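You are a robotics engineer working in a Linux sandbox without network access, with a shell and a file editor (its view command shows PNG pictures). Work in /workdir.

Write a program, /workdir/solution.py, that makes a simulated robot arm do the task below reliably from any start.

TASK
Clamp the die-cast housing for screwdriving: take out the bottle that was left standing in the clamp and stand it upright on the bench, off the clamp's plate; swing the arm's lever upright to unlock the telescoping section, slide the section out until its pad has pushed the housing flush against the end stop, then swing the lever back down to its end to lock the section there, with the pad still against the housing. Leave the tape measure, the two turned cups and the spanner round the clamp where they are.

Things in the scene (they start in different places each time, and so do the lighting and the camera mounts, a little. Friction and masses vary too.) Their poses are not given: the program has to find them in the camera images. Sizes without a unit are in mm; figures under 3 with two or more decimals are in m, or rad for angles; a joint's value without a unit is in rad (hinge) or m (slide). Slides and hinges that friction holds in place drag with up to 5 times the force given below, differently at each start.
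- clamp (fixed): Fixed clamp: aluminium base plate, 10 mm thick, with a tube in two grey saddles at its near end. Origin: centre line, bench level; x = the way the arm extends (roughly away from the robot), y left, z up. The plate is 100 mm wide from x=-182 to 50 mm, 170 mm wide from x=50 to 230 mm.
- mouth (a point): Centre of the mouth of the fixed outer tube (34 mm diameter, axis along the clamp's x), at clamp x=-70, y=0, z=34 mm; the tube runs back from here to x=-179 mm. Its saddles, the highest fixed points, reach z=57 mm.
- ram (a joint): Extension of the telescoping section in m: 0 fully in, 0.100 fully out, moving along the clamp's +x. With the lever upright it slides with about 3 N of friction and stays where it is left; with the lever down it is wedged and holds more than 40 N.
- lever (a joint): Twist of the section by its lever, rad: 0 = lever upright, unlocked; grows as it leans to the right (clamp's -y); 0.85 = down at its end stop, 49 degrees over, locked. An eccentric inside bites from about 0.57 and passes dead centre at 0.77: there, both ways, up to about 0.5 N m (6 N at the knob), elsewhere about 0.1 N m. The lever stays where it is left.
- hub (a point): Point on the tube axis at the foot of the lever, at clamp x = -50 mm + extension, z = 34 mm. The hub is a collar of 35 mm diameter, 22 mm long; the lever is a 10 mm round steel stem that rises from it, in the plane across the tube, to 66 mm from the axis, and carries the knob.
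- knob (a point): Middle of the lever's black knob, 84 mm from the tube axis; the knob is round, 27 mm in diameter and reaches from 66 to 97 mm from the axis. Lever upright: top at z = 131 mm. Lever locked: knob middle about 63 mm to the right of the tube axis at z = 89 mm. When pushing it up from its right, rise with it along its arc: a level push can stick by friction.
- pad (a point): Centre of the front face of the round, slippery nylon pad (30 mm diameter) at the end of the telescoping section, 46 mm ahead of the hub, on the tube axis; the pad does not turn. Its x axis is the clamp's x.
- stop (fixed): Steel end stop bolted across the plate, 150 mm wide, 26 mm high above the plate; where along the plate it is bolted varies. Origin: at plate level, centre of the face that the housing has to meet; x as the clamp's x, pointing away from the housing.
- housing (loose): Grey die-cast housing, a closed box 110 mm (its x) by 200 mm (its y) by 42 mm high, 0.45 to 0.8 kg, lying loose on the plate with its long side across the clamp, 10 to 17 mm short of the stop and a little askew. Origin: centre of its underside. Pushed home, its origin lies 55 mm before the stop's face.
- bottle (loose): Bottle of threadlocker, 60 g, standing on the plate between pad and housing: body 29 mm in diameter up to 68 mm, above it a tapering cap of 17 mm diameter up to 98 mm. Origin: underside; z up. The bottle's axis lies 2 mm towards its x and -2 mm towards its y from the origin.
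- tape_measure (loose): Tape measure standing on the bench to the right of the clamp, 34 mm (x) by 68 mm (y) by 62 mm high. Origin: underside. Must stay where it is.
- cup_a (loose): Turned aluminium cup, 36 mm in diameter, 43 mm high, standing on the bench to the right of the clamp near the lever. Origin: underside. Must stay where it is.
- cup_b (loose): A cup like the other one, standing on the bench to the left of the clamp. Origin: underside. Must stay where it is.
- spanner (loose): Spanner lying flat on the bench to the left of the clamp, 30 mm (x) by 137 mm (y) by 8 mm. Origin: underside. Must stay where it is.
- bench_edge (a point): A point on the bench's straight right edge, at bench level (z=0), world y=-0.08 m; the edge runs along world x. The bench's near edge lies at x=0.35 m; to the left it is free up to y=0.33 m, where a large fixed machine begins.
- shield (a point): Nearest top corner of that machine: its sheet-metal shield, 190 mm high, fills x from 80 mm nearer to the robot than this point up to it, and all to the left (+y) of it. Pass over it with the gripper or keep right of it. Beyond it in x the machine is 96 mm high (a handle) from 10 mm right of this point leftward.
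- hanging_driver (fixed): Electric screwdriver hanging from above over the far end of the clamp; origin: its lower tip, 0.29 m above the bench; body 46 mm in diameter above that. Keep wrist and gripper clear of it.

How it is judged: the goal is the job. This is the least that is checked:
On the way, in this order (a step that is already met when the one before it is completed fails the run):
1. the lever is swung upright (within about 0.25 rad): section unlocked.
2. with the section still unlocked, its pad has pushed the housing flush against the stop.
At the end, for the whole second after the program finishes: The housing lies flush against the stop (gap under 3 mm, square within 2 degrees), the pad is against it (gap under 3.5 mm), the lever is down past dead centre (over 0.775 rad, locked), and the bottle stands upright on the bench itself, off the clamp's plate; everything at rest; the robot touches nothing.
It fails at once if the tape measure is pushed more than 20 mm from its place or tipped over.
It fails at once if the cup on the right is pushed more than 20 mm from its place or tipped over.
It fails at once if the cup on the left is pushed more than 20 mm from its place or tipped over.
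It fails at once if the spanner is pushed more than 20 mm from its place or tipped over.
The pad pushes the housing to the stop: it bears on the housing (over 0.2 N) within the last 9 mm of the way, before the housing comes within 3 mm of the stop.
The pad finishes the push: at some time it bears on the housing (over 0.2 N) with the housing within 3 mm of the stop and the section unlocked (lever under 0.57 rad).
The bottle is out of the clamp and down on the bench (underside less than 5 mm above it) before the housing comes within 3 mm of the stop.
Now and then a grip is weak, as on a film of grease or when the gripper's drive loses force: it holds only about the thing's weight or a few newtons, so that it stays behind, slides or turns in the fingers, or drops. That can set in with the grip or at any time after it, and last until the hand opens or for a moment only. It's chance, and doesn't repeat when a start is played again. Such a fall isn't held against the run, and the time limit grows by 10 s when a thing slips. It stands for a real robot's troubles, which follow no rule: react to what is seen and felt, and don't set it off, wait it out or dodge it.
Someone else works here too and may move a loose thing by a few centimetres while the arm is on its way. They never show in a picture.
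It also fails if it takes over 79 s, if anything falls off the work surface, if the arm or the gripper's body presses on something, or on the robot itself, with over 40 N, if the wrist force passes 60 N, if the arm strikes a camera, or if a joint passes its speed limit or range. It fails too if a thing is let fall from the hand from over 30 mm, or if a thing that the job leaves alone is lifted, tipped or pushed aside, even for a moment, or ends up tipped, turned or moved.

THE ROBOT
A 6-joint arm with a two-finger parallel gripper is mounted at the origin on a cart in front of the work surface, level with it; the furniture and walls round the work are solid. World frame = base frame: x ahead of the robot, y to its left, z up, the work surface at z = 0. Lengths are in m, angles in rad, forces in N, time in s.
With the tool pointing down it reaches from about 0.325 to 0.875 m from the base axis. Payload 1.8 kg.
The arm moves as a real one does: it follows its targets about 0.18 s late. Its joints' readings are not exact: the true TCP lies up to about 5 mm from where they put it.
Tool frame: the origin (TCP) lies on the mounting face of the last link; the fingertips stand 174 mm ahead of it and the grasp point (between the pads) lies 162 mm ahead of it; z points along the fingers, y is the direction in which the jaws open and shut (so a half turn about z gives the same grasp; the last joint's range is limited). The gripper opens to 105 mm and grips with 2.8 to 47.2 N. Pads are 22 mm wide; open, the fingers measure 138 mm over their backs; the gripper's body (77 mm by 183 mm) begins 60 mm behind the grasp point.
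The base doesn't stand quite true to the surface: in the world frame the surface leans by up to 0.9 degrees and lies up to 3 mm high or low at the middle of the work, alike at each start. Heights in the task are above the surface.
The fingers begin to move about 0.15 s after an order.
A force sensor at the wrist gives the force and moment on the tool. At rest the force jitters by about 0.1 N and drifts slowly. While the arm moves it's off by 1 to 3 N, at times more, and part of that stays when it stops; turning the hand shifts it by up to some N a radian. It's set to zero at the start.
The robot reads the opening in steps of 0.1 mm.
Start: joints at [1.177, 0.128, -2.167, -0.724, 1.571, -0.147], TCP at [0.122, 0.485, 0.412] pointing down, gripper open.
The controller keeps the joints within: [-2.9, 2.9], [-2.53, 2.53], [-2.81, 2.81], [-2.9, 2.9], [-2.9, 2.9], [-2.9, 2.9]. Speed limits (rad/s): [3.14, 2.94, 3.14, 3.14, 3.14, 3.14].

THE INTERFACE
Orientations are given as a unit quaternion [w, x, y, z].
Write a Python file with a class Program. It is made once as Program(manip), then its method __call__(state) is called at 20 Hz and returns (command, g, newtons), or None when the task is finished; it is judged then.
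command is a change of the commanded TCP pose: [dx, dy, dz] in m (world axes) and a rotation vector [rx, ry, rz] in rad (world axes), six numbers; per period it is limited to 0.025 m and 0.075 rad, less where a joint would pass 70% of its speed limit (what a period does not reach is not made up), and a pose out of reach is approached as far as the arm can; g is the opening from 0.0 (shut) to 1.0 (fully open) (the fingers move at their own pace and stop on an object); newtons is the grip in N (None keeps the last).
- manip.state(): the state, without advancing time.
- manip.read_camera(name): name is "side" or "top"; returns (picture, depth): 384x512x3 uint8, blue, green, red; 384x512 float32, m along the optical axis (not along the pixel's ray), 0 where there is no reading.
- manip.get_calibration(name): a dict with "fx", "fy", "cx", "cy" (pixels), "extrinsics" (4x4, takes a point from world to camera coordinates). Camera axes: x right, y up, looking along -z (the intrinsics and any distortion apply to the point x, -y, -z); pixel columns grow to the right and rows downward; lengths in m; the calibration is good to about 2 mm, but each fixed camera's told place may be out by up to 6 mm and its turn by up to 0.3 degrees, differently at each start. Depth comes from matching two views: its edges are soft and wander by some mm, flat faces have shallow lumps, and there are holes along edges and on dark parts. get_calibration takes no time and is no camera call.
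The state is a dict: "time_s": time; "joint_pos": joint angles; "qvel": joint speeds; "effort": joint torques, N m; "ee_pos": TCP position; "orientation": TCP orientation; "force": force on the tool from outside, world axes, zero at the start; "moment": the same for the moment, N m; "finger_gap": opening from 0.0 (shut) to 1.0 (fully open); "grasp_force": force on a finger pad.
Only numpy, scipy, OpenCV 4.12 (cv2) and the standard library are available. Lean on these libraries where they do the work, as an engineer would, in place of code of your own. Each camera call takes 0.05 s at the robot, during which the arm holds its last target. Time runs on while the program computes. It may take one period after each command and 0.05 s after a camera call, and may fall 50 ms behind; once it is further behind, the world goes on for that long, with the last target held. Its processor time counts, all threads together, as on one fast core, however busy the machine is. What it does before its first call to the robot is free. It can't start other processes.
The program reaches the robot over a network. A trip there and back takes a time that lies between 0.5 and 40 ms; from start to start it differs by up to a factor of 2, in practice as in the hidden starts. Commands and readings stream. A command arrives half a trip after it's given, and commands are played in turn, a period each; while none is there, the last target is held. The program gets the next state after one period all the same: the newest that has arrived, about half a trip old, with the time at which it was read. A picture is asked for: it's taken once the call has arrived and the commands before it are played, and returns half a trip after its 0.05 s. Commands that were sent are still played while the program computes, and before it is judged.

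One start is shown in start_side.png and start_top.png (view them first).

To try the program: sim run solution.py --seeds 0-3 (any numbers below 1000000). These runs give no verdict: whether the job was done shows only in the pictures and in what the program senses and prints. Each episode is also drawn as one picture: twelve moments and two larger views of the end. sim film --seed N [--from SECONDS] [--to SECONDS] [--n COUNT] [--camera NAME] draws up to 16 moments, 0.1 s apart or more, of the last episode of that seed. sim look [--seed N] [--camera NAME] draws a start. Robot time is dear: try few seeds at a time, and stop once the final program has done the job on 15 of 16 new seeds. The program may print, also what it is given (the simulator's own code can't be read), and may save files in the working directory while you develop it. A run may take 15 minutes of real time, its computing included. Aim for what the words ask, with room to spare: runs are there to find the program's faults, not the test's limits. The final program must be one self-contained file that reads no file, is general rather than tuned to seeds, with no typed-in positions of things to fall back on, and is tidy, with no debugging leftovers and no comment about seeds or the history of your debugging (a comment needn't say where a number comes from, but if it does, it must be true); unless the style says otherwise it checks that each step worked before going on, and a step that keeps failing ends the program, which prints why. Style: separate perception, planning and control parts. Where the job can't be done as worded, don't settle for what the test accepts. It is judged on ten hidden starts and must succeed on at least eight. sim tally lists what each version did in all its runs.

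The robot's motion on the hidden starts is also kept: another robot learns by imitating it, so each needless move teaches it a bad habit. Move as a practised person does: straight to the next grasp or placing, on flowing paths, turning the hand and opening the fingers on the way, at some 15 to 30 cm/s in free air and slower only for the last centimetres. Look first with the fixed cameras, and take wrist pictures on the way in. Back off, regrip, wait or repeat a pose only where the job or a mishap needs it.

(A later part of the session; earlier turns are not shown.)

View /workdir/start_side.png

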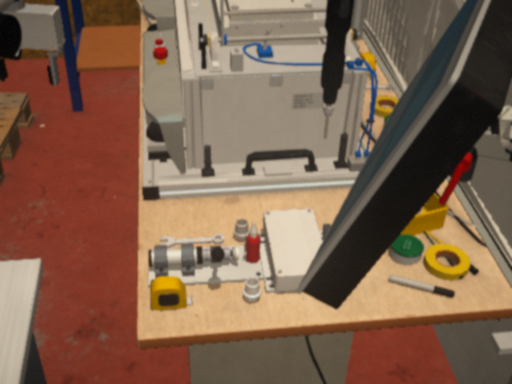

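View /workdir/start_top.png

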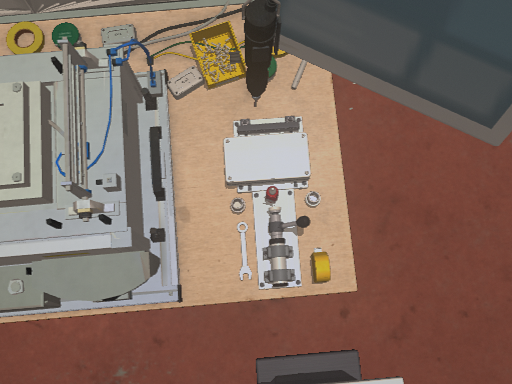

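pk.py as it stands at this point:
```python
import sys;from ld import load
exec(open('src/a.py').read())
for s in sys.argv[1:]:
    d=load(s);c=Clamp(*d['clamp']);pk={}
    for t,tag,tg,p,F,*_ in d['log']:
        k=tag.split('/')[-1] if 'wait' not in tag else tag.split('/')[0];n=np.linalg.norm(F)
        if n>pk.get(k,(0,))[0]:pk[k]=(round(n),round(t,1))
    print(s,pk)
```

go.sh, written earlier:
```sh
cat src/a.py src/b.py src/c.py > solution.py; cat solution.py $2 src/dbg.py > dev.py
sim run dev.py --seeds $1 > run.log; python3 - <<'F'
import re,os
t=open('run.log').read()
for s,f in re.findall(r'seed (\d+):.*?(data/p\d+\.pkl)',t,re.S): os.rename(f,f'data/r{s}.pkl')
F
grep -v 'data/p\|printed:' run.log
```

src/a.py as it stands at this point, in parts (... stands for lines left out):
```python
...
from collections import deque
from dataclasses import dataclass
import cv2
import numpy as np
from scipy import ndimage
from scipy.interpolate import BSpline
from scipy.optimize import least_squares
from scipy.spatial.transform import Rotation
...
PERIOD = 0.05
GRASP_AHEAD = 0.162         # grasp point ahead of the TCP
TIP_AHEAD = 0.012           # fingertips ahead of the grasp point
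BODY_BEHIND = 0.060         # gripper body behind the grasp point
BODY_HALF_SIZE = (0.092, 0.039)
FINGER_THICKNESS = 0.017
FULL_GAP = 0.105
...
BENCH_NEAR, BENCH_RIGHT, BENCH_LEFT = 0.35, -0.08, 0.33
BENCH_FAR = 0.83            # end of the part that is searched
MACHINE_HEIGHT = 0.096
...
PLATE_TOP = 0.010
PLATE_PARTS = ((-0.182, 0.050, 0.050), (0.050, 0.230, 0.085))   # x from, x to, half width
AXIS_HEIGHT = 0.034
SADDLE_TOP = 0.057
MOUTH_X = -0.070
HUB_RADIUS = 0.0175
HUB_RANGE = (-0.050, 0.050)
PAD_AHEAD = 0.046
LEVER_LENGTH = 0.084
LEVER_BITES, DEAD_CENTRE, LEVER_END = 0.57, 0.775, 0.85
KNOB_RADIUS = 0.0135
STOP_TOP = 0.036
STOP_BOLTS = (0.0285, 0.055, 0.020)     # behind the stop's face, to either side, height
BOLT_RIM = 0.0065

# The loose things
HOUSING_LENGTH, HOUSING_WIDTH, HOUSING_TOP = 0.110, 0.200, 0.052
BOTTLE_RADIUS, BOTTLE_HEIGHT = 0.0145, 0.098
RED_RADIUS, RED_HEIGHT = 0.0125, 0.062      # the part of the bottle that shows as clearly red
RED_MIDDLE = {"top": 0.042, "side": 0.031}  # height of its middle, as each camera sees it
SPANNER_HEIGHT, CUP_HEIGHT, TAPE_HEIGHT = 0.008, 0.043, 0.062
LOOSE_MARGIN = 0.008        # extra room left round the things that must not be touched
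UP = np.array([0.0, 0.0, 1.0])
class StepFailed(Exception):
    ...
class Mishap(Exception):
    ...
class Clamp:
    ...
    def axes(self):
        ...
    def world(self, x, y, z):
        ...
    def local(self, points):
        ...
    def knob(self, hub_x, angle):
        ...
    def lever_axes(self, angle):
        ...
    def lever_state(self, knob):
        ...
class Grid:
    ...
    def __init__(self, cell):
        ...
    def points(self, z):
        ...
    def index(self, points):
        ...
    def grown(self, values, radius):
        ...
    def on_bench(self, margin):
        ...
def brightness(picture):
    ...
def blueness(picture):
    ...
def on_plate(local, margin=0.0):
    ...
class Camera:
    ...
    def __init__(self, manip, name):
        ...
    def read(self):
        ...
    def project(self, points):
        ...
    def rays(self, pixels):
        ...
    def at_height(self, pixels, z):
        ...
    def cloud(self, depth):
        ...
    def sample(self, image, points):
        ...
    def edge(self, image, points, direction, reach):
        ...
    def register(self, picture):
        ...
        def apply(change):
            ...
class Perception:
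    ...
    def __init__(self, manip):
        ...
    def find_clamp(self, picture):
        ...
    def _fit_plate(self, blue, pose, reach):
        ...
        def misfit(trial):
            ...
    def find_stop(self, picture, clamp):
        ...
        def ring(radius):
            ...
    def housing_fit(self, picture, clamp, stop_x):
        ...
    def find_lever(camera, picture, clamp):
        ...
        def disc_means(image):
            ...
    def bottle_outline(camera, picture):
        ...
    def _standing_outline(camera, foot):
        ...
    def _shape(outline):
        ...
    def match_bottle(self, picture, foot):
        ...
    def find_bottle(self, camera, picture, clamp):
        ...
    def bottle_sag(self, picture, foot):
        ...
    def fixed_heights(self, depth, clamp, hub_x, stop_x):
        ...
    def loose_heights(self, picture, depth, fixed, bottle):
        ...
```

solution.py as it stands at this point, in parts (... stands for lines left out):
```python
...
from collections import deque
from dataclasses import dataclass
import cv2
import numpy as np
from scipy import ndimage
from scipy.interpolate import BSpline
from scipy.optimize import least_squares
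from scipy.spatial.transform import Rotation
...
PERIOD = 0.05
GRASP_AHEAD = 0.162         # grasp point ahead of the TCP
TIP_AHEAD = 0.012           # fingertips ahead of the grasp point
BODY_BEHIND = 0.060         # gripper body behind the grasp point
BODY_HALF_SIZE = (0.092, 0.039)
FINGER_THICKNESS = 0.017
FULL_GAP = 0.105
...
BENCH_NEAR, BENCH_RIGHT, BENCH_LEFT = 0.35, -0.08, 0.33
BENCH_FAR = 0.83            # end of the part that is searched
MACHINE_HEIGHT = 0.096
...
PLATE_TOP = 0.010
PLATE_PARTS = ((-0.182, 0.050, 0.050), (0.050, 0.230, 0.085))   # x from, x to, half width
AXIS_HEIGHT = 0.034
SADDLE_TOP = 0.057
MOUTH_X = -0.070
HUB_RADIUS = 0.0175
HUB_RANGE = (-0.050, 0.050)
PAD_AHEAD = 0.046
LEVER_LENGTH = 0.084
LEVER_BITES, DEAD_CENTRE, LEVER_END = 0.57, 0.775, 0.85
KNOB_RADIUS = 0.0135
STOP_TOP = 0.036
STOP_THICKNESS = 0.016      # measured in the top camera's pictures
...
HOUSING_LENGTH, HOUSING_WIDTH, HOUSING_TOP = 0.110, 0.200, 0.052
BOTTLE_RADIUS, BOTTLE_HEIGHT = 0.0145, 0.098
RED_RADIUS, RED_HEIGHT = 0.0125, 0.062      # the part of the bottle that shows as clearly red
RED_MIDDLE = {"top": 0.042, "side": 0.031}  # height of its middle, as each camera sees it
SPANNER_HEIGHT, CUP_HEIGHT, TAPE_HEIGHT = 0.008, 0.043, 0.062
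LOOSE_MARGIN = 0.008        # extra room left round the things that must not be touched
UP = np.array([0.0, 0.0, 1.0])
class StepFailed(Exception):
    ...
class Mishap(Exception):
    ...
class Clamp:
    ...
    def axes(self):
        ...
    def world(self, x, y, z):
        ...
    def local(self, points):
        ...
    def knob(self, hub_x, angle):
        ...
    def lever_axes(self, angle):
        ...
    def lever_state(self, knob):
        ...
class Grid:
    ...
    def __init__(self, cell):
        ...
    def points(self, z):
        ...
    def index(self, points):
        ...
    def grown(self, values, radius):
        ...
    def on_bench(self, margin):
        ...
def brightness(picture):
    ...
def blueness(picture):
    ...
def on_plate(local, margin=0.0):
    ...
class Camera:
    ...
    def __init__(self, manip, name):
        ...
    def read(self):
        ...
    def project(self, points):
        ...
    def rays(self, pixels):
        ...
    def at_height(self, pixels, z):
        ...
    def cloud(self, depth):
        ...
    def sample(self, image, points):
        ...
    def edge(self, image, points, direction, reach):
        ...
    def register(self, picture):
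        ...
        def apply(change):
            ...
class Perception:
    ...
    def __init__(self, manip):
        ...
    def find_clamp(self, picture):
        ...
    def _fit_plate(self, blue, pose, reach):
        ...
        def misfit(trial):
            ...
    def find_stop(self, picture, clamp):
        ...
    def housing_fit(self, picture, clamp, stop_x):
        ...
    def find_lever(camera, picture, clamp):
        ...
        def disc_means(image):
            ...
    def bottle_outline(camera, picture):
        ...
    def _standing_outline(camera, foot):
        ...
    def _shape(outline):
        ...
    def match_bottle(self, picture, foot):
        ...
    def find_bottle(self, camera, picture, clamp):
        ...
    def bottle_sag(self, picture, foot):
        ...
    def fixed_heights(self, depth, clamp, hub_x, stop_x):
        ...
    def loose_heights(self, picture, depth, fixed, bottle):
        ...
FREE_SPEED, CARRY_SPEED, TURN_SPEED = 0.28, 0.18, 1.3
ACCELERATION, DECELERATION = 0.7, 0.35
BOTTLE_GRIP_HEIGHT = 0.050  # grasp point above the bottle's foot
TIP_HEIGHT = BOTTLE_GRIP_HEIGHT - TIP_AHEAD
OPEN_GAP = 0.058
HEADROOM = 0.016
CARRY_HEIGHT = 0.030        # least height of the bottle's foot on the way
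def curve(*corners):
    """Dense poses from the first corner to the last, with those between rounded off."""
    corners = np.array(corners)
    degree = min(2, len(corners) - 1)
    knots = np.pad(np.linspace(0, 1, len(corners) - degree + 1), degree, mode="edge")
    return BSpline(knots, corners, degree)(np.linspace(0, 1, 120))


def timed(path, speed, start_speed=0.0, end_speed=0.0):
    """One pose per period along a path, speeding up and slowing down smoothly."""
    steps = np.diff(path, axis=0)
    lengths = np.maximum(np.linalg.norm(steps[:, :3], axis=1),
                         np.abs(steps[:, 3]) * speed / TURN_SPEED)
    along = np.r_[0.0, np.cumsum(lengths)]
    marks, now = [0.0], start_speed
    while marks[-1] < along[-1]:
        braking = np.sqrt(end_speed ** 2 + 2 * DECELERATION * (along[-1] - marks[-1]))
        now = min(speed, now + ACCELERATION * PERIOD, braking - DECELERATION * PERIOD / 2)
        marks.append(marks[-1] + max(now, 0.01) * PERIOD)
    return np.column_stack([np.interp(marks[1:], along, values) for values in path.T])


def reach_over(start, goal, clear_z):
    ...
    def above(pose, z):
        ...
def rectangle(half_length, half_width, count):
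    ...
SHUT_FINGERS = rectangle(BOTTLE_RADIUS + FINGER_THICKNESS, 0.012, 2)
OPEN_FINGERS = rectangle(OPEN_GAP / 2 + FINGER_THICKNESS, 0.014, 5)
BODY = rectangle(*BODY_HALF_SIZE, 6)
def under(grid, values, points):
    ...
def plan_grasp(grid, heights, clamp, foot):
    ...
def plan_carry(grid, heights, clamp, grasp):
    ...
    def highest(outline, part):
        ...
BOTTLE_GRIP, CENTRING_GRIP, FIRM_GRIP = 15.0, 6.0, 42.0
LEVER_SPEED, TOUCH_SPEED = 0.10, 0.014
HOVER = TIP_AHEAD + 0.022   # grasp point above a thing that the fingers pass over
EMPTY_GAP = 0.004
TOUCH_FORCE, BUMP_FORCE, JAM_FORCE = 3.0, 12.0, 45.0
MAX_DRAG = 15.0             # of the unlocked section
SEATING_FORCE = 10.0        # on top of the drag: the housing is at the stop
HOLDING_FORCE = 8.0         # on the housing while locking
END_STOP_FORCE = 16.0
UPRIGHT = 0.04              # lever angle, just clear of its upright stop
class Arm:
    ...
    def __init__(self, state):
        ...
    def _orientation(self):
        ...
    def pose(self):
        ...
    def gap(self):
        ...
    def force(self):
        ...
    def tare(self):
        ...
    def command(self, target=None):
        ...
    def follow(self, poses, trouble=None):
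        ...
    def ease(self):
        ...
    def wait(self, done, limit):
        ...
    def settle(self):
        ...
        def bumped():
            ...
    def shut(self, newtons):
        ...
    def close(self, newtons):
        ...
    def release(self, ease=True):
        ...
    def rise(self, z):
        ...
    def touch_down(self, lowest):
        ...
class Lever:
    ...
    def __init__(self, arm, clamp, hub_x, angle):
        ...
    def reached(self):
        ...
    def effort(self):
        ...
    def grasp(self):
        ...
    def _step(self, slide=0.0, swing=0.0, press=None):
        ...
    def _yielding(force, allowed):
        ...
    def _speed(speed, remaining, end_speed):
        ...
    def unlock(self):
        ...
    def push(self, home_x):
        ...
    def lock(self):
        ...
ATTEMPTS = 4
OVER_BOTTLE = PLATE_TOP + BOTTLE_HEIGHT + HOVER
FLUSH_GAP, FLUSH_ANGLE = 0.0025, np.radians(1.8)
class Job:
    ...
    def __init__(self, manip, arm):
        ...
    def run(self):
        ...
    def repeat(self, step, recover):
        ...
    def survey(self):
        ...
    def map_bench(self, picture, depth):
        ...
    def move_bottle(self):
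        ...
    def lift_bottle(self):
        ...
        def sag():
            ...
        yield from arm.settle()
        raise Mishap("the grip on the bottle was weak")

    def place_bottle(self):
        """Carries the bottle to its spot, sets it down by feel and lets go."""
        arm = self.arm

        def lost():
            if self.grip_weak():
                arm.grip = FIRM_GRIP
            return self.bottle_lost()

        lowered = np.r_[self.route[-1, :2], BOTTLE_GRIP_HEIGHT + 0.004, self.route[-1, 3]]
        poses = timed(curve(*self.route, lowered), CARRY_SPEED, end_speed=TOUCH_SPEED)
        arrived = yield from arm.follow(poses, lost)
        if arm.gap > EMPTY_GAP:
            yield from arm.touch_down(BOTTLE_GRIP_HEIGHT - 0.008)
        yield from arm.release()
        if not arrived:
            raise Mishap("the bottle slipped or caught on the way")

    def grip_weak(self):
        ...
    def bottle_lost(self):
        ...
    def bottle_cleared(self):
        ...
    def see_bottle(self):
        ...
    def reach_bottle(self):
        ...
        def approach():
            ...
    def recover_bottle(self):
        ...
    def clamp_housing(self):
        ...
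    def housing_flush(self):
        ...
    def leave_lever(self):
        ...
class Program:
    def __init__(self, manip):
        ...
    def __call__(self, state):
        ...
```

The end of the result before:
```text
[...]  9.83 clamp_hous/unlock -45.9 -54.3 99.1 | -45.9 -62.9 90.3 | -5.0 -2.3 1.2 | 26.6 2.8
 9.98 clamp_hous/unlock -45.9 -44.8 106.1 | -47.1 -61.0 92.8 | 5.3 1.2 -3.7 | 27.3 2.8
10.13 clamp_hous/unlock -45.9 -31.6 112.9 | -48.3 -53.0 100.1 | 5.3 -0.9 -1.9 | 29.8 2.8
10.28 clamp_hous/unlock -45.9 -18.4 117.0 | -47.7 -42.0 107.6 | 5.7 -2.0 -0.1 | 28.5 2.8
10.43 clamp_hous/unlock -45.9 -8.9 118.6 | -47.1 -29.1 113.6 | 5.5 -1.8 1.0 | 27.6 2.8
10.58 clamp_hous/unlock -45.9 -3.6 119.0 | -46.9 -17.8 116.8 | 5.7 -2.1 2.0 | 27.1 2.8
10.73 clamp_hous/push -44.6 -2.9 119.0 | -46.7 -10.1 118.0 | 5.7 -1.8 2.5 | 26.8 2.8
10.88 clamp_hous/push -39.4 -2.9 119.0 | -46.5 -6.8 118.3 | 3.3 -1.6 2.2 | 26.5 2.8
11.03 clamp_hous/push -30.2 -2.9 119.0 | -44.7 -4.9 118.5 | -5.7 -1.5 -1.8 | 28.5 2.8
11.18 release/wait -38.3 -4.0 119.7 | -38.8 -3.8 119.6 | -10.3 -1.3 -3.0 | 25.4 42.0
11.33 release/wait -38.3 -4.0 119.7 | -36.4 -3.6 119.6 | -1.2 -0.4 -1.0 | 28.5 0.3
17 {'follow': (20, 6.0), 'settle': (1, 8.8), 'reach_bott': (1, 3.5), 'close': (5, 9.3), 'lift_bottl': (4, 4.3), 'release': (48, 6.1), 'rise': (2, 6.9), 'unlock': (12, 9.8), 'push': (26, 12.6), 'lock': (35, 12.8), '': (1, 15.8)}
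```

```bash
cd /workdir; python3 - <<'E'
def sub(s,a,b):
    assert s.count(a)==1,(s.count(a),a);return s.replace(a,b)
def span(s,a,b,new):
    i=s.index(a);j=s.index(b,i);return s[:i]+new+s[j:]
s=open('src/a.py').read();s=s.replace("(0.0285, 0.055","(0.0275, 0.055");open('src/a.py','w').write(s)
s=open('src/c.py').read()
s=span(s,"        def lost():","        yield from arm.touch_down",'''        def poses():
            """After a weak moment the bottle may hang lower: grip harder and stop higher."""
            lowered = np.r_[self.route[-1, :2], BOTTLE_GRIP_HEIGHT + 0.004, self.route[-1, 3]]
            lowest = 0.0
            for x, y, z, yaw in timed(curve(*self.route, lowered), CARRY_SPEED, TOUCH_SPEED):
                if self.grip_weak():
                    arm.grip = 1.5 * BOTTLE_GRIP
                    lowest = min(arm.target[2], BOTTLE_GRIP_HEIGHT + CARRY_HEIGHT)
                yield x, y, max(z, lowest), yaw

        arrived = yield from arm.follow(poses(), self.bottle_lost)
''').replace("FIRM_GRIP","KNOB_GRIP")
open('src/c.py','w').write(s)
s=open('src/b.py').read();s=sub(s,"start_speed=0.0, ","");s=sub(s,"[0.0], start_speed","[0.0], 0.0");open('src/b.py','w').write(s)
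E
(cat src/inj.py; echo "FAULTS=[('place_bottle',16,'drop'),('lock',12,1)]") > src/i2.py
bash go.sh 17,20 src/i2.py; python3 pk.py 17 20; awk 'length>100{print FILENAME": "FNR}' solution.py; for n in $(grep -oE '\b[A-Z][A-Z_]{2,}\b' solution.py | sort | uniq -u); do echo once $n; done; sed -n '/^# Planning/,$p' solution.py
```

```text
seed 17: ran (20.09 s, 0.11 s of it while the program computed)
  peaks : {'wrist_N': 39.07, 'joint_speed': 0.35}
    _stop 190.0 lever [-41.1 781.6] lever [-40.7 820.7] e_sag -0.1 e_sag -1.6 INJECT ['run', 'repeat', 'move_bottle', 'place_bottle', 'follow'] 5.25
    g_fit [-0.7  7.6] INJECT ['run', 'repeat', 'clamp_housing', 'lock'] 13.8833
    At 14.2 s the knob slipped in the fingers.
    lever [ 36.5 571.6] g_fit [ 0. -0.] lever [ 35. 834.] g_fit [-0.3  6.9] Done: the housing is clamped and the bottle stands on the bench.
seed 20: ran (17.24 s, 0.22 s of it while the program computed)
  peaks : {'wrist_N': 42.09, 'joint_speed': 0.34}
    _stop 193.2 lever [-45.3 792.7] lever [-45.8 830. ] e_sag 0.9 e_sag 0.2 INJECT ['run', 'repeat', 'move_bottle', 'place_bottle', 'follow'] 5.2917
    g_fit [0.3 6.5] INJECT ['run', 'repeat', 'clamp_housing', 'lock'] 13.8083
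    At 14.8 s the knob slipped in the fingers.
    lever [ 36.7 825. ] g_fit [0.9 1.6] Done: the housing is clamped and the bottle stands on the bench.
2 run
17 {'follow': (5, 4.2), 'settle': (2, 3.5), 'reach_bott': (1, 3.5), 'close': (13, 16.4), 'lift_bottl': (5, 4.3), 'touch_down': (2, 7.0), 'release': (53, 14.2), 'unlock': (14, 10.3), 'push': (24, 13.2), 'lock': (33, 13.3), 'rise': (2, 17.9), '': (1, 18.5)}
20 {'follow': (4, 4.3), 'settle': (2, 3.5), 'reach_bott': (2, 3.5), 'close': (11, 9.8), 'lift_bottl': (2, 4.4), 'touch_down': (2, 6.7), 'release': (44, 14.9), 'unlock': (16, 10.3), 'push': (26, 13.1), 'lock': (34, 13.3), 'rise': (1, 15.6), '': (0, 15.8)}
once BORDER_REPLICATE
once CC_STAT_AREA
once CHAIN_APPROX_SIMPLE
once FILLED
once INTER_LINEAR
once MORPH_CLOSE
once MORPH_ELLIPSE
once RETR_EXTERNAL
once TCP
once TM_CCORR
# Planning. A pose is (x, y, z, yaw) of the grasp point, hand down, yaw being the jaws' direction.
# ------------------------------------------------------------------------------------------------

FREE_SPEED, CARRY_SPEED, TURN_SPEED = 0.28, 0.18, 1.3
ACCELERATION, DECELERATION = 0.7, 0.35
BOTTLE_GRIP_HEIGHT = 0.050  # grasp point above the bottle's foot
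TIP_HEIGHT = BOTTLE_GRIP_HEIGHT - TIP_AHEAD
OPEN_GAP = 0.058
HEADROOM = 0.016
CARRY_HEIGHT = 0.030        # least height of the bottle's foot on the way


def curve(*corners):
    """Dense poses from the first corner to the last, with those between rounded off."""
    corners = np.array(corners)
    degree = min(2, len(corners) - 1)
    knots = np.pad(np.linspace(0, 1, len(corners) - degree + 1), degree, mode="edge")
    return BSpline(knots, corners, degree)(np.linspace(0, 1, 120))


def timed(path, speed, end_speed=0.0):
    """One pose per period along a path, speeding up and slowing down smoothly."""
    steps = np.diff(path, axis=0)
    lengths = np.maximum(np.linalg.norm(steps[:, :3], axis=1),
                         np.abs(steps[:, 3]) * speed / TURN_SPEED)
    along = np.r_[0.0, np.cumsum(lengths)]
    marks, now = [0.0], 0.0
    while marks[-1] < along[-1]:
        braking = np.sqrt(end_speed ** 2 + 2 * DECELERATION * (along[-1] - marks[-1]))
        now = min(speed, now + ACCELERATION * PERIOD, braking - DECELERATION * PERIOD / 2)
        marks.append(marks[-1] + max(now, 0.01) * PERIOD)
    return np.column_stack([np.interp(marks[1:], along, values) for values in path.T])


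def reach_over(start, goal, clear_z):
    """Path that leaves upward if need be, crosses above clear_z and comes down on the goal."""
    def above(pose, z):
        return np.r_[pose[:2], z, pose[3]]

    if np.linalg.norm(goal[:2] - start[:2]) < 0.008 and abs(goal[3] - start[3]) < 0.1:
        return curve(start, above(goal, (start[2] + goal[2]) / 2), goal)
    rise = [above(start, z) for z in (clear_z - 0.02, clear_z + 0.012) if z > start[2] + 0.012]
    crest = max(clear_z + 0.012, (start[2] + clear_z) / 2)
    return curve(start, *rise, above(goal, crest),
                 above(goal, max(goal[2] + 0.005, clear_z - 0.03)), goal)


def rectangle(half_length, half_width, count):
    """Points, as complex numbers, round a rectangle whose length lies along the jaws."""
    long_side = np.linspace(-half_length, half_length, count) + 1j * half_width
    return np.r_[long_side, long_side.conj(), half_length, -half_length]


SHUT_FINGERS = rectangle(BOTTLE_RADIUS + FINGER_THICKNESS, 0.012, 2)
OPEN_FINGERS = rectangle(OPEN_GAP / 2 + FINGER_THICKNESS, 0.014, 5)
BODY = rectangle(*BODY_HALF_SIZE, 6)


def under(grid, values, points):
    return values[grid.index(np.stack([points.real, points.imag], -1))]


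def plan_grasp(grid, heights, clamp, foot):
    """Pose for gripping the bottle: jaws across the clamp, or as near to that as there is room."""
    yaws = clamp.yaw + np.radians([-90, -70, -110, -45, -135, -20, 0])
    tips = complex(*foot[:2]) + np.exp(1j * yaws)[:, None] * OPEN_FINGERS
    blocked = under(grid, heights, tips) > foot[2] + TIP_HEIGHT - 0.004
    return np.r_[foot + BOTTLE_GRIP_HEIGHT * UP, yaws[blocked.sum(axis=1).argmin()]]


def plan_carry(grid, heights, clamp, grasp):
    """Path that takes the held bottle to just above a free spot on the bench.

    The hand turns on the way to the yaw that the knob needs. Short and low routes are preferred.
    """
    local = clamp.local(grid.points(0.0))
    room = ndimage.distance_transform_edt((heights == 0) & grid.on_bench(0.005)) * grid.cell
    lever_zone = (local[..., 1] < 0) & (local[..., 1] > -LEVER_LENGTH - 0.045)
    driver_zone = local[..., 0] > 0.06
    free = (room > BOTTLE_RADIUS + 0.008) & grid.on_bench(0.03) & ~lever_zone & ~driver_zone
    start = complex(*grasp[:2])
    spots = (grid.x + 1j * grid.y)[::4, ::4][free[::4, ::4]]
    spots = spots[np.argsort(np.abs(spots - start))[:160]]

    # Routes are cubic curves that leave the gap between pad and housing sideways.
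    ahead = np.exp(1j * clamp.yaw)
    spot, lead, bend = (a.reshape(-1, 1) for a in np.meshgrid(
        spots, (0.03, 0.06, 0.09), (0.0, 0.04j, 0.08j, 0.11j, 0.06j - 0.03, 0.11j - 0.03)))
    side = np.sign(((spot - start) / ahead).imag)
    t = np.linspace(0, 1, 25)
    routes = ((1 - t) ** 3 * start + 3 * (1 - t) ** 2 * t * (start + 1j * side * lead * ahead)
              + 3 * (1 - t) * t ** 2 * (spot + (bend.real - 1j * side * bend.imag) * ahead)
              + t ** 3 * spot)
    along = np.cumsum(np.abs(np.diff(routes, prepend=start)), axis=1)
    yaws = grasp[3] + (clamp.yaw - grasp[3]) * along / along[:, -1:]

    near = grid.grown(heights, 0.008)
    jaws = np.exp(1j * yaws)[..., None]

    def highest(outline, part):
        return under(grid, near, routes[:, part, None] + jaws[:, part] * outline).max(axis=(1, 2))

    way, end = slice(None, None, 3), slice(-1, None)
    foot_z = HEADROOM + np.max([
        under(grid, grid.grown(heights, BOTTLE_RADIUS + 0.006), routes[:, 2:]).max(axis=1),
        highest(SHUT_FINGERS, way) - TIP_HEIGHT,
        highest(BODY, way) - BOTTLE_GRIP_HEIGHT - BODY_BEHIND], axis=0)
    foot_z = np.maximum(foot_z, CARRY_HEIGHT)
    fits = ((highest(OPEN_FINGERS, end) < TIP_HEIGHT - HEADROOM)
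            & (highest(BODY, end) < BOTTLE_GRIP_HEIGHT + BODY_BEHIND - 0.012))
    if not fits.any():
        raise StepFailed("there is no free spot on the bench for the bottle")
    cost = along[:, -1] + 5.0 * foot_z - 2.0 * np.minimum(under(grid, room, spot[:, 0]), 0.036)
    best = np.where(fits, cost, np.inf).argmin()

    level = np.full(len(t), foot_z[best] + BOTTLE_GRIP_HEIGHT)
    return np.c_[routes[best].real, routes[best].imag, level, yaws[best]]


# ------------------------------------------------------------------------------------------------
# Control. Motions are generators that yield one robot command per period.
# ------------------------------------------------------------------------------------------------

BOTTLE_GRIP, CENTRING_GRIP, KNOB_GRIP = 15.0, 6.0, 42.0
LEVER_SPEED, TOUCH_SPEED = 0.10, 0.014
HOVER = TIP_AHEAD + 0.022   # grasp point above a thing that the fingers pass over
EMPTY_GAP = 0.004
TOUCH_FORCE, BUMP_FORCE, JAM_FORCE = 3.0, 12.0, 45.0
MAX_DRAG = 15.0             # of the unlocked section
SEATING_FORCE = 10.0        # on top of the drag: the housing is at the stop
HOLDING_FORCE = 8.0         # on the housing while locking
END_STOP_FORCE = 16.0
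UPRIGHT = 0.04              # lever angle, just clear of its upright stop


class Arm:
    """Keeps the commanded pose and the grip, and moves the hand."""

    def __init__(self, state):
        self.state = state
        self._tcp = np.array(state["ee_pos"])
        self._turn = self._orientation()
        self.target = self.pose
        self.opening, self.grip = FULL_GAP, BOTTLE_GRIP
        self._zero = np.zeros(3)

    def _orientation(self):
        return Rotation.from_quat(np.roll(self.state["orientation"], -1))

    @property
    def pose(self):
        _, jaws, fingers = self._orientation().as_matrix().T
        return np.r_[self.state["ee_pos"] + GRASP_AHEAD * fingers, np.arctan2(jaws[1], jaws[0])]

    @property
    def gap(self):
        return self.state["finger_gap"] * FULL_GAP

    @property
    def force(self):
        return self.state["force"] - self._zero

    def tare(self):
        self._zero = np.array(self.state["force"])

    def command(self, target=None):
        """The command that takes the hand to a pose, or keeps it at the last one."""
        target = self.target if target is None else np.array(target)
        tcp = target[:3] + GRASP_AHEAD * UP
        turn = Rotation.from_euler("xz", [np.pi, target[3] + np.pi / 2])
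        change = np.r_[tcp - self._tcp, (turn * self._turn.inv()).as_rotvec()]
        self.target, self._tcp, self._turn = target, tcp, turn
        return change, self.opening / FULL_GAP, self.grip

    def follow(self, poses, trouble=None):
        """Plays the poses; stops and returns False on a bump or when trouble() is true."""
        self.tare()
        for pose in poses:
            if np.linalg.norm(self.force) > BUMP_FORCE:
                yield self.ease()
                return False
            if trouble and trouble():
                return False
            yield self.command(pose)
        return True

    def ease(self):
        """The command that takes the strain off: the target comes back to where the hand is."""
        return self.command(self.target + np.clip(self.pose - self.target, -0.012, 0.012))

    def wait(self, done, limit):
        for _ in range(round(limit / PERIOD)):
            if done():
                return True
            yield self.command()
        return done()

    def settle(self):
        """Lets the lagging hand arrive; False if it has run into something."""
        def bumped():
            return np.linalg.norm(self.force) > BUMP_FORCE

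        yield from self.wait(
            lambda: bumped() or np.linalg.norm((self.pose - self.target)[:3]) < 0.005, 0.6)
        if bumped():
            yield self.ease()
            return False
        return True

    def shut(self, newtons):
        self.opening, self.grip = 0.0, newtons
        return self.command()

    def close(self, newtons):
        yield self.shut(newtons)
        yield from self.wait(
            lambda: self.state["grasp_force"] > 0.8 * newtons or self.gap < EMPTY_GAP, 0.8)

    def release(self, ease=True):
        self.opening = OPEN_GAP
        yield self.ease() if ease else self.command()
        if not (yield from self.wait(lambda: self.gap > OPEN_GAP - 0.022, 3.0)):
            raise StepFailed("the fingers do not open")

    def rise(self, z):
        if self.target[2] < z:
            goal = np.r_[self.target[:2], z, self.target[3]]
            for pose in timed(curve(self.target, goal), FREE_SPEED):
                yield self.command(pose)
        yield from self.wait(lambda: self.pose[2] > z - 0.005, 0.6)

    def touch_down(self, lowest):
        """Lowers the hand slowly until what it holds bears on something, or down to a height."""
        recent = deque(maxlen=6)
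        while self.gap > EMPTY_GAP and self.pose[2] > lowest and self.target[2] > lowest - 0.012:
            recent.append(self.force[2])
            if recent[-1] - min(recent) > TOUCH_FORCE or recent[-1] > 2 * TOUCH_FORCE:
                return
            yield self.command(self.target - (0, 0, TOUCH_SPEED * PERIOD, 0))


class Lever:
    """Works the lever by its knob, which pivots between jaws that shut along the tube.

    The hand follows the mechanism's geometry and gives way to the forces across its motion.
    """

    def __init__(self, arm, clamp, hub_x, angle):
        self.arm, self.clamp = arm, clamp
        self.hub_x, self.angle = hub_x, angle   # as commanded
        self.offset = np.zeros(3)               # of the hand's reading from the knob
        self.give = 0.0                         # along the stem

    @property
    def reached(self):
        """Hub x and lever angle according to the hand's position."""
        return self.clamp.lever_state(self.arm.pose[:3] - self.offset)

    @property
    def effort(self):
        """The hand's force on the knob: along the tube, towards locked, outward."""
        return -self.clamp.lever_axes(self.reached[1]) @ self.arm.force

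    def grasp(self):
        """Goes to the knob, shuts lightly, centres the jaws on it by feel, then grips hard."""
        arm, clamp = self.arm, self.clamp
        knob = clamp.knob(self.hub_x, self.angle)
        clear_z = max(BOTTLE_HEIGHT, knob[2] + KNOB_RADIUS) + HOVER
        path = reach_over(arm.target, np.r_[knob, clamp.yaw], clear_z)
        if not ((yield from arm.follow(timed(path, FREE_SPEED))) and (yield from arm.settle())):
            raise Mishap("the hand ran into something on its way to the knob")
        arm.tare()
        yield from arm.close(CENTRING_GRIP)
        for _ in range(20):
            if arm.gap < 2 * KNOB_RADIUS + 0.003:
                break
            centring = -0.0006 * np.sign(self.effort[0]) * clamp.axes[0]
            yield arm.command(arm.target + np.r_[centring, 0.0])
        yield from arm.close(KNOB_GRIP)
        self.offset = arm.pose[:3] - knob

    def _step(self, slide=0.0, swing=0.0, press=None):
        """One period's motion. With press, the force along the tube is kept near that value."""
        if abs(self.arm.gap - 2 * KNOB_RADIUS) > 0.005:
            raise Mishap("the knob slipped in the fingers")
        load = np.linalg.norm(self.arm.force)
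        if load > JAM_FORCE:
            raise Mishap("the lever is jammed")
        along, _, outward = self.effort
        pace = np.interp(load, (0.55 * JAM_FORCE, 0.85 * JAM_FORCE), (1.0, 0.2))
        self.hub_x += pace * slide - (0.0 if press is None else self._yielding(along - press, 6.0))
        self.angle += pace * swing
        self.give -= self._yielding(outward, 4.0)
        place = (self.clamp.knob(self.hub_x, self.angle) + self.offset
                 + self.give * self.clamp.lever_axes(self.angle)[2])
        return self.arm.command(np.r_[place, self.clamp.yaw])

    @staticmethod
    def _yielding(force, allowed):
        """How far to give way in one period to a force beyond the allowed size."""
        return np.clip(2.5e-5 * (force - np.clip(force, -allowed, allowed)), -0.0005, 0.0005)

    @staticmethod
    def _speed(speed, remaining, end_speed):
        braking = np.sqrt(end_speed ** 2 + DECELERATION * max(remaining, 0.0))
        return min(LEVER_SPEED, speed + DECELERATION * PERIOD / 2, braking)

    def unlock(self):
        speed = 0.0
        while self.angle > UPRIGHT or self.reached[1] > 0.24:
            if self.angle < -0.2:
                raise Mishap("the lever does not come upright")
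            speed = self._speed(speed, (self.angle - UPRIGHT) * LEVER_LENGTH, TOUCH_SPEED / 2)
            yield self._step(swing=-speed * PERIOD / LEVER_LENGTH, press=0.0)

    def push(self, home_x):
        """Slides the section out until the housing is felt to meet the stop, then eases off."""
        speed, drags = 0.0, []
        while True:
            x, force = self.reached[0], self.effort[0]
            if speed > 0.05 and x < home_x - 0.015:
                drags.append(force)
            drag = min(np.median(drags[-8:]), MAX_DRAG) if len(drags) > 4 else MAX_DRAG
            if force > (drag if x > home_x - 0.005 else MAX_DRAG + 5.0) + SEATING_FORCE:
                break
            if x > home_x + 0.012:
                raise Mishap("the pad meets no resistance")
            speed = self._speed(speed, home_x - self.hub_x, TOUCH_SPEED)
            sideways = self._yielding(self.effort[1], 10.0) / LEVER_LENGTH
            yield self._step(slide=speed * PERIOD, swing=-sideways)
        if x < home_x - 0.005:
            raise Mishap("the section is blocked short of the stop")
        self.hub_x, self.give = x + 0.002, 0.0
        yield self._step()

    def lock(self):
        """Swings the lever down until its end stop is felt; True if the pad kept its place."""
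        speed, seated_x = 0.0, self.reached[0]
        while self.reached[1] < LEVER_END - 0.03 or self.effort[1] < END_STOP_FORCE:
            if self.angle > LEVER_END + 0.25 or self.effort[1] > 2 * END_STOP_FORCE:
                raise Mishap("the lever's end stop is not felt where it should be")
            speed = self._speed(speed, (LEVER_END - self.angle) * LEVER_LENGTH, TOUCH_SPEED)
            yield self._step(swing=speed * PERIOD / LEVER_LENGTH, press=HOLDING_FORCE)
        return self.reached[0] > seated_x - 0.003


# ------------------------------------------------------------------------------------------------
# The job
# ------------------------------------------------------------------------------------------------

ATTEMPTS = 5
OVER_BOTTLE = PLATE_TOP + BOTTLE_HEIGHT + HOVER
FLUSH_GAP, FLUSH_ANGLE = 0.003, np.radians(1.8)


class Job:
    """The steps in order, each checked, and repeated after a mishap."""

    def __init__(self, manip, arm):
        self.arm, self.eyes = arm, Perception(manip)
        self.at_bottle = False      # the fingers stand round the bottle, at its pick-up place
        self.pushed = False         # the pad holds the housing against the stop

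    def run(self):
        try:
            self.survey()
            yield from self.repeat(self.move_bottle, self.recover_bottle)
            yield from self.repeat(self.clamp_housing, self.leave_lever)
            if not self.bottle_cleared():
                raise StepFailed("the housing is clamped, but the bottle is not seen standing")
            print("Done: the housing is clamped and the bottle stands on the bench.")
        except StepFailed as failure:
            print(f"Stopped: {failure}.")

    def repeat(self, step, recover):
        """Tries a step until it works, or until the recovery after a mishap finds it done."""
        for _ in range(ATTEMPTS):
            try:
                return (yield from step())
            except Mishap as mishap:
                reason = str(mishap)
            print(f"At {self.arm.state['time_s']:.1f} s {reason}.")
            if (yield from recover()):
                return
        raise StepFailed(f"no success in {ATTEMPTS} attempts; in the last, {reason}")

    def survey(self):
        eyes = self.eyes
        (top, depth), (side, _) = eyes.top.read(), eyes.side.read()
        eyes.top.register(top)
        eyes.side.register(side)
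        self.clamp = eyes.find_clamp(top)
        self.stop_x = eyes.find_stop(top, self.clamp)
        self.home_x = self.stop_x - HOUSING_LENGTH - PAD_AHEAD
        self.bottle = eyes.find_bottle(eyes.top, top, self.clamp)
        if self.bottle is None:
            raise StepFailed("no standing bottle is to be seen")
        eyes.match_bottle(side, self.bottle)
        self.hub_x = eyes.find_lever(eyes.top, top, self.clamp)[0]
        self.angle = eyes.find_lever(eyes.side, side, self.clamp)[1]
        self.fixed = eyes.fixed_heights(depth, self.clamp, self.hub_x, self.stop_x)
        self.map_bench(top, depth)

    def map_bench(self, picture, depth):
        loose = self.eyes.loose_heights(picture, depth, self.fixed, self.bottle)
        self.heights = np.maximum(self.fixed, loose)

    # The bottle

    def move_bottle(self):
        if not self.at_bottle:
            yield from self.reach_bottle()
        yield from self.arm.close(BOTTLE_GRIP)
        self.at_bottle = not self.bottle_lost()
        if not self.at_bottle:
            raise Mishap("the fingers missed the bottle")
        yield from self.lift_bottle()
        self.at_bottle = False
        yield from self.place_bottle()
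        if not self.bottle_cleared():
            raise Mishap("the bottle is not seen standing on the bench")

    def lift_bottle(self):
        """Lifts the bottle; if it is felt or seen not to come along, lowers it again."""
        arm, eyes = self.arm, self.eyes

        def sag():
            return eyes.bottle_sag(eyes.side.read()[0], arm.pose[:3] - BOTTLE_GRIP_HEIGHT * UP)

        grasp, start_z, before = arm.target, arm.pose[2], sag()
        lift = timed(curve(grasp, self.route[0]), CARRY_SPEED)
        if (yield from arm.follow(lift, self.grip_weak)):
            yield from arm.wait(lambda: arm.pose[2] > start_z + 0.010, 0.4)
            after = sag()
            if not self.grip_weak() and (None in (before, after) or after - before < 0.006):
                return
        yield from arm.follow(timed(curve(arm.target, grasp), CARRY_SPEED / 3))
        yield from arm.settle()
        raise Mishap("the grip on the bottle was weak")

    def place_bottle(self):
        """Carries the bottle to its spot, sets it down by feel and lets go."""
        arm = self.arm

        def poses():
            """After a weak moment the bottle may hang lower: grip harder and stop higher."""
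            lowered = np.r_[self.route[-1, :2], BOTTLE_GRIP_HEIGHT + 0.004, self.route[-1, 3]]
            lowest = 0.0
            for x, y, z, yaw in timed(curve(*self.route, lowered), CARRY_SPEED, TOUCH_SPEED):
                if self.grip_weak():
                    arm.grip = 1.5 * BOTTLE_GRIP
                    lowest = min(arm.target[2], BOTTLE_GRIP_HEIGHT + CARRY_HEIGHT)
                yield x, y, max(z, lowest), yaw

        arrived = yield from arm.follow(poses(), self.bottle_lost)
        yield from arm.touch_down(BOTTLE_GRIP_HEIGHT - 0.008)
        yield from arm.release()
        if not arrived:
            raise Mishap("the bottle slipped or caught on the way")

    def grip_weak(self):
        return self.arm.state["grasp_force"] < 0.8 * BOTTLE_GRIP

    def bottle_lost(self):
        return abs(self.arm.gap - 2 * BOTTLE_RADIUS) > 0.004

    def bottle_cleared(self):
        """Looks for the bottle; True if it stands on the bench, off the plate."""
        self.bottle = self.see_bottle()
        return not (self.bottle is None
                    or on_plate(self.clamp.local(self.bottle), BOTTLE_RADIUS + 0.003))

    def see_bottle(self):
        for camera in (self.eyes.side, self.eyes.top):
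            foot = self.eyes.find_bottle(camera, camera.read()[0], self.clamp)
            if foot is not None:
                return foot
        return None

    def reach_bottle(self):
        """Goes to the bottle, looking again on the way in, in case something has been moved."""
        arm, eyes = self.arm, self.eyes
        arm.opening = OPEN_GAP

        def approach():
            grasp = plan_grasp(eyes.grid, self.heights, self.clamp, self.bottle)
            return timed(reach_over(arm.target, grasp, OVER_BOTTLE), FREE_SPEED)

        poses = approach()
        look = np.flatnonzero(np.r_[True, poses[:, 2] > OVER_BOTTLE - 0.012])[-1]
        clear = yield from arm.follow(poses[:look])
        foot, rest = self.see_bottle(), poses[look:]
        if foot is not None and np.linalg.norm(foot - self.bottle) > 0.004:
            self.bottle = foot
            rest = approach()
        if not (clear and (yield from arm.follow(rest)) and (yield from arm.settle())):
            raise Mishap("the hand ran into something on its way to the bottle")
        yield arm.shut(BOTTLE_GRIP)     # the fingers close while the route is planned
        self.map_bench(*eyes.top.read())
        self.route = plan_carry(eyes.grid, self.heights, self.clamp, arm.target)

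    def recover_bottle(self):
        """Opens the hand and finds the bottle again; True if it already stands on the bench."""
        yield from self.arm.release(ease=not self.at_bottle)
        if self.at_bottle:
            return False
        yield from self.arm.rise(OVER_BOTTLE)
        cleared = self.bottle_cleared()
        if self.bottle is None:
            raise StepFailed("the bottle has fallen over or is out of sight")
        return cleared

    # The lever

    def clamp_housing(self):
        angle = LEVER_END if self.angle > DEAD_CENTRE + 0.03 else self.angle
        lever = Lever(self.arm, self.clamp, self.hub_x, angle)
        yield from lever.grasp()
        if not self.pushed:
            yield from lever.unlock()
            yield from lever.push(self.home_x)
            if not self.housing_flush():
                raise Mishap("the housing is not flush with the stop")
            self.pushed = True
        self.pushed = yield from lever.lock()
        if not (yield from self.leave_lever()):
            raise Mishap("the clamp is not seen locked on the housing")

    def housing_flush(self):
        """Confirms by sight what the push has felt, unless the hand hides the housing's edge."""
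        fit = self.eyes.housing_fit(self.eyes.top.read()[0], self.clamp, self.stop_x)
        return fit is None or (fit[0] < FLUSH_GAP and abs(fit[1]) < FLUSH_ANGLE)

    def leave_lever(self):
        """Lets go of the knob, lifts the hand clear and looks whether the clamping is done."""
        arm, side = self.arm, self.eyes.side
        yield from arm.release()
        yield from arm.rise(arm.pose[2] + KNOB_RADIUS + HOVER)
        self.hub_x, self.angle = self.eyes.find_lever(side, side.read()[0], self.clamp)
        self.pushed = (self.pushed and self.angle > LEVER_BITES
                       and self.hub_x > self.home_x - 0.005 and self.housing_flush())
        return self.pushed and self.angle > DEAD_CENTRE + 0.02


class Program:
    def __init__(self, manip):
        self.manip = manip
        self.job = self.steps = None

    def __call__(self, state):
        if self.job is None:
            self.job = Job(self.manip, Arm(state))
            self.steps = self.job.run()
        self.job.arm.state = state
        return next(self.steps, None)
```

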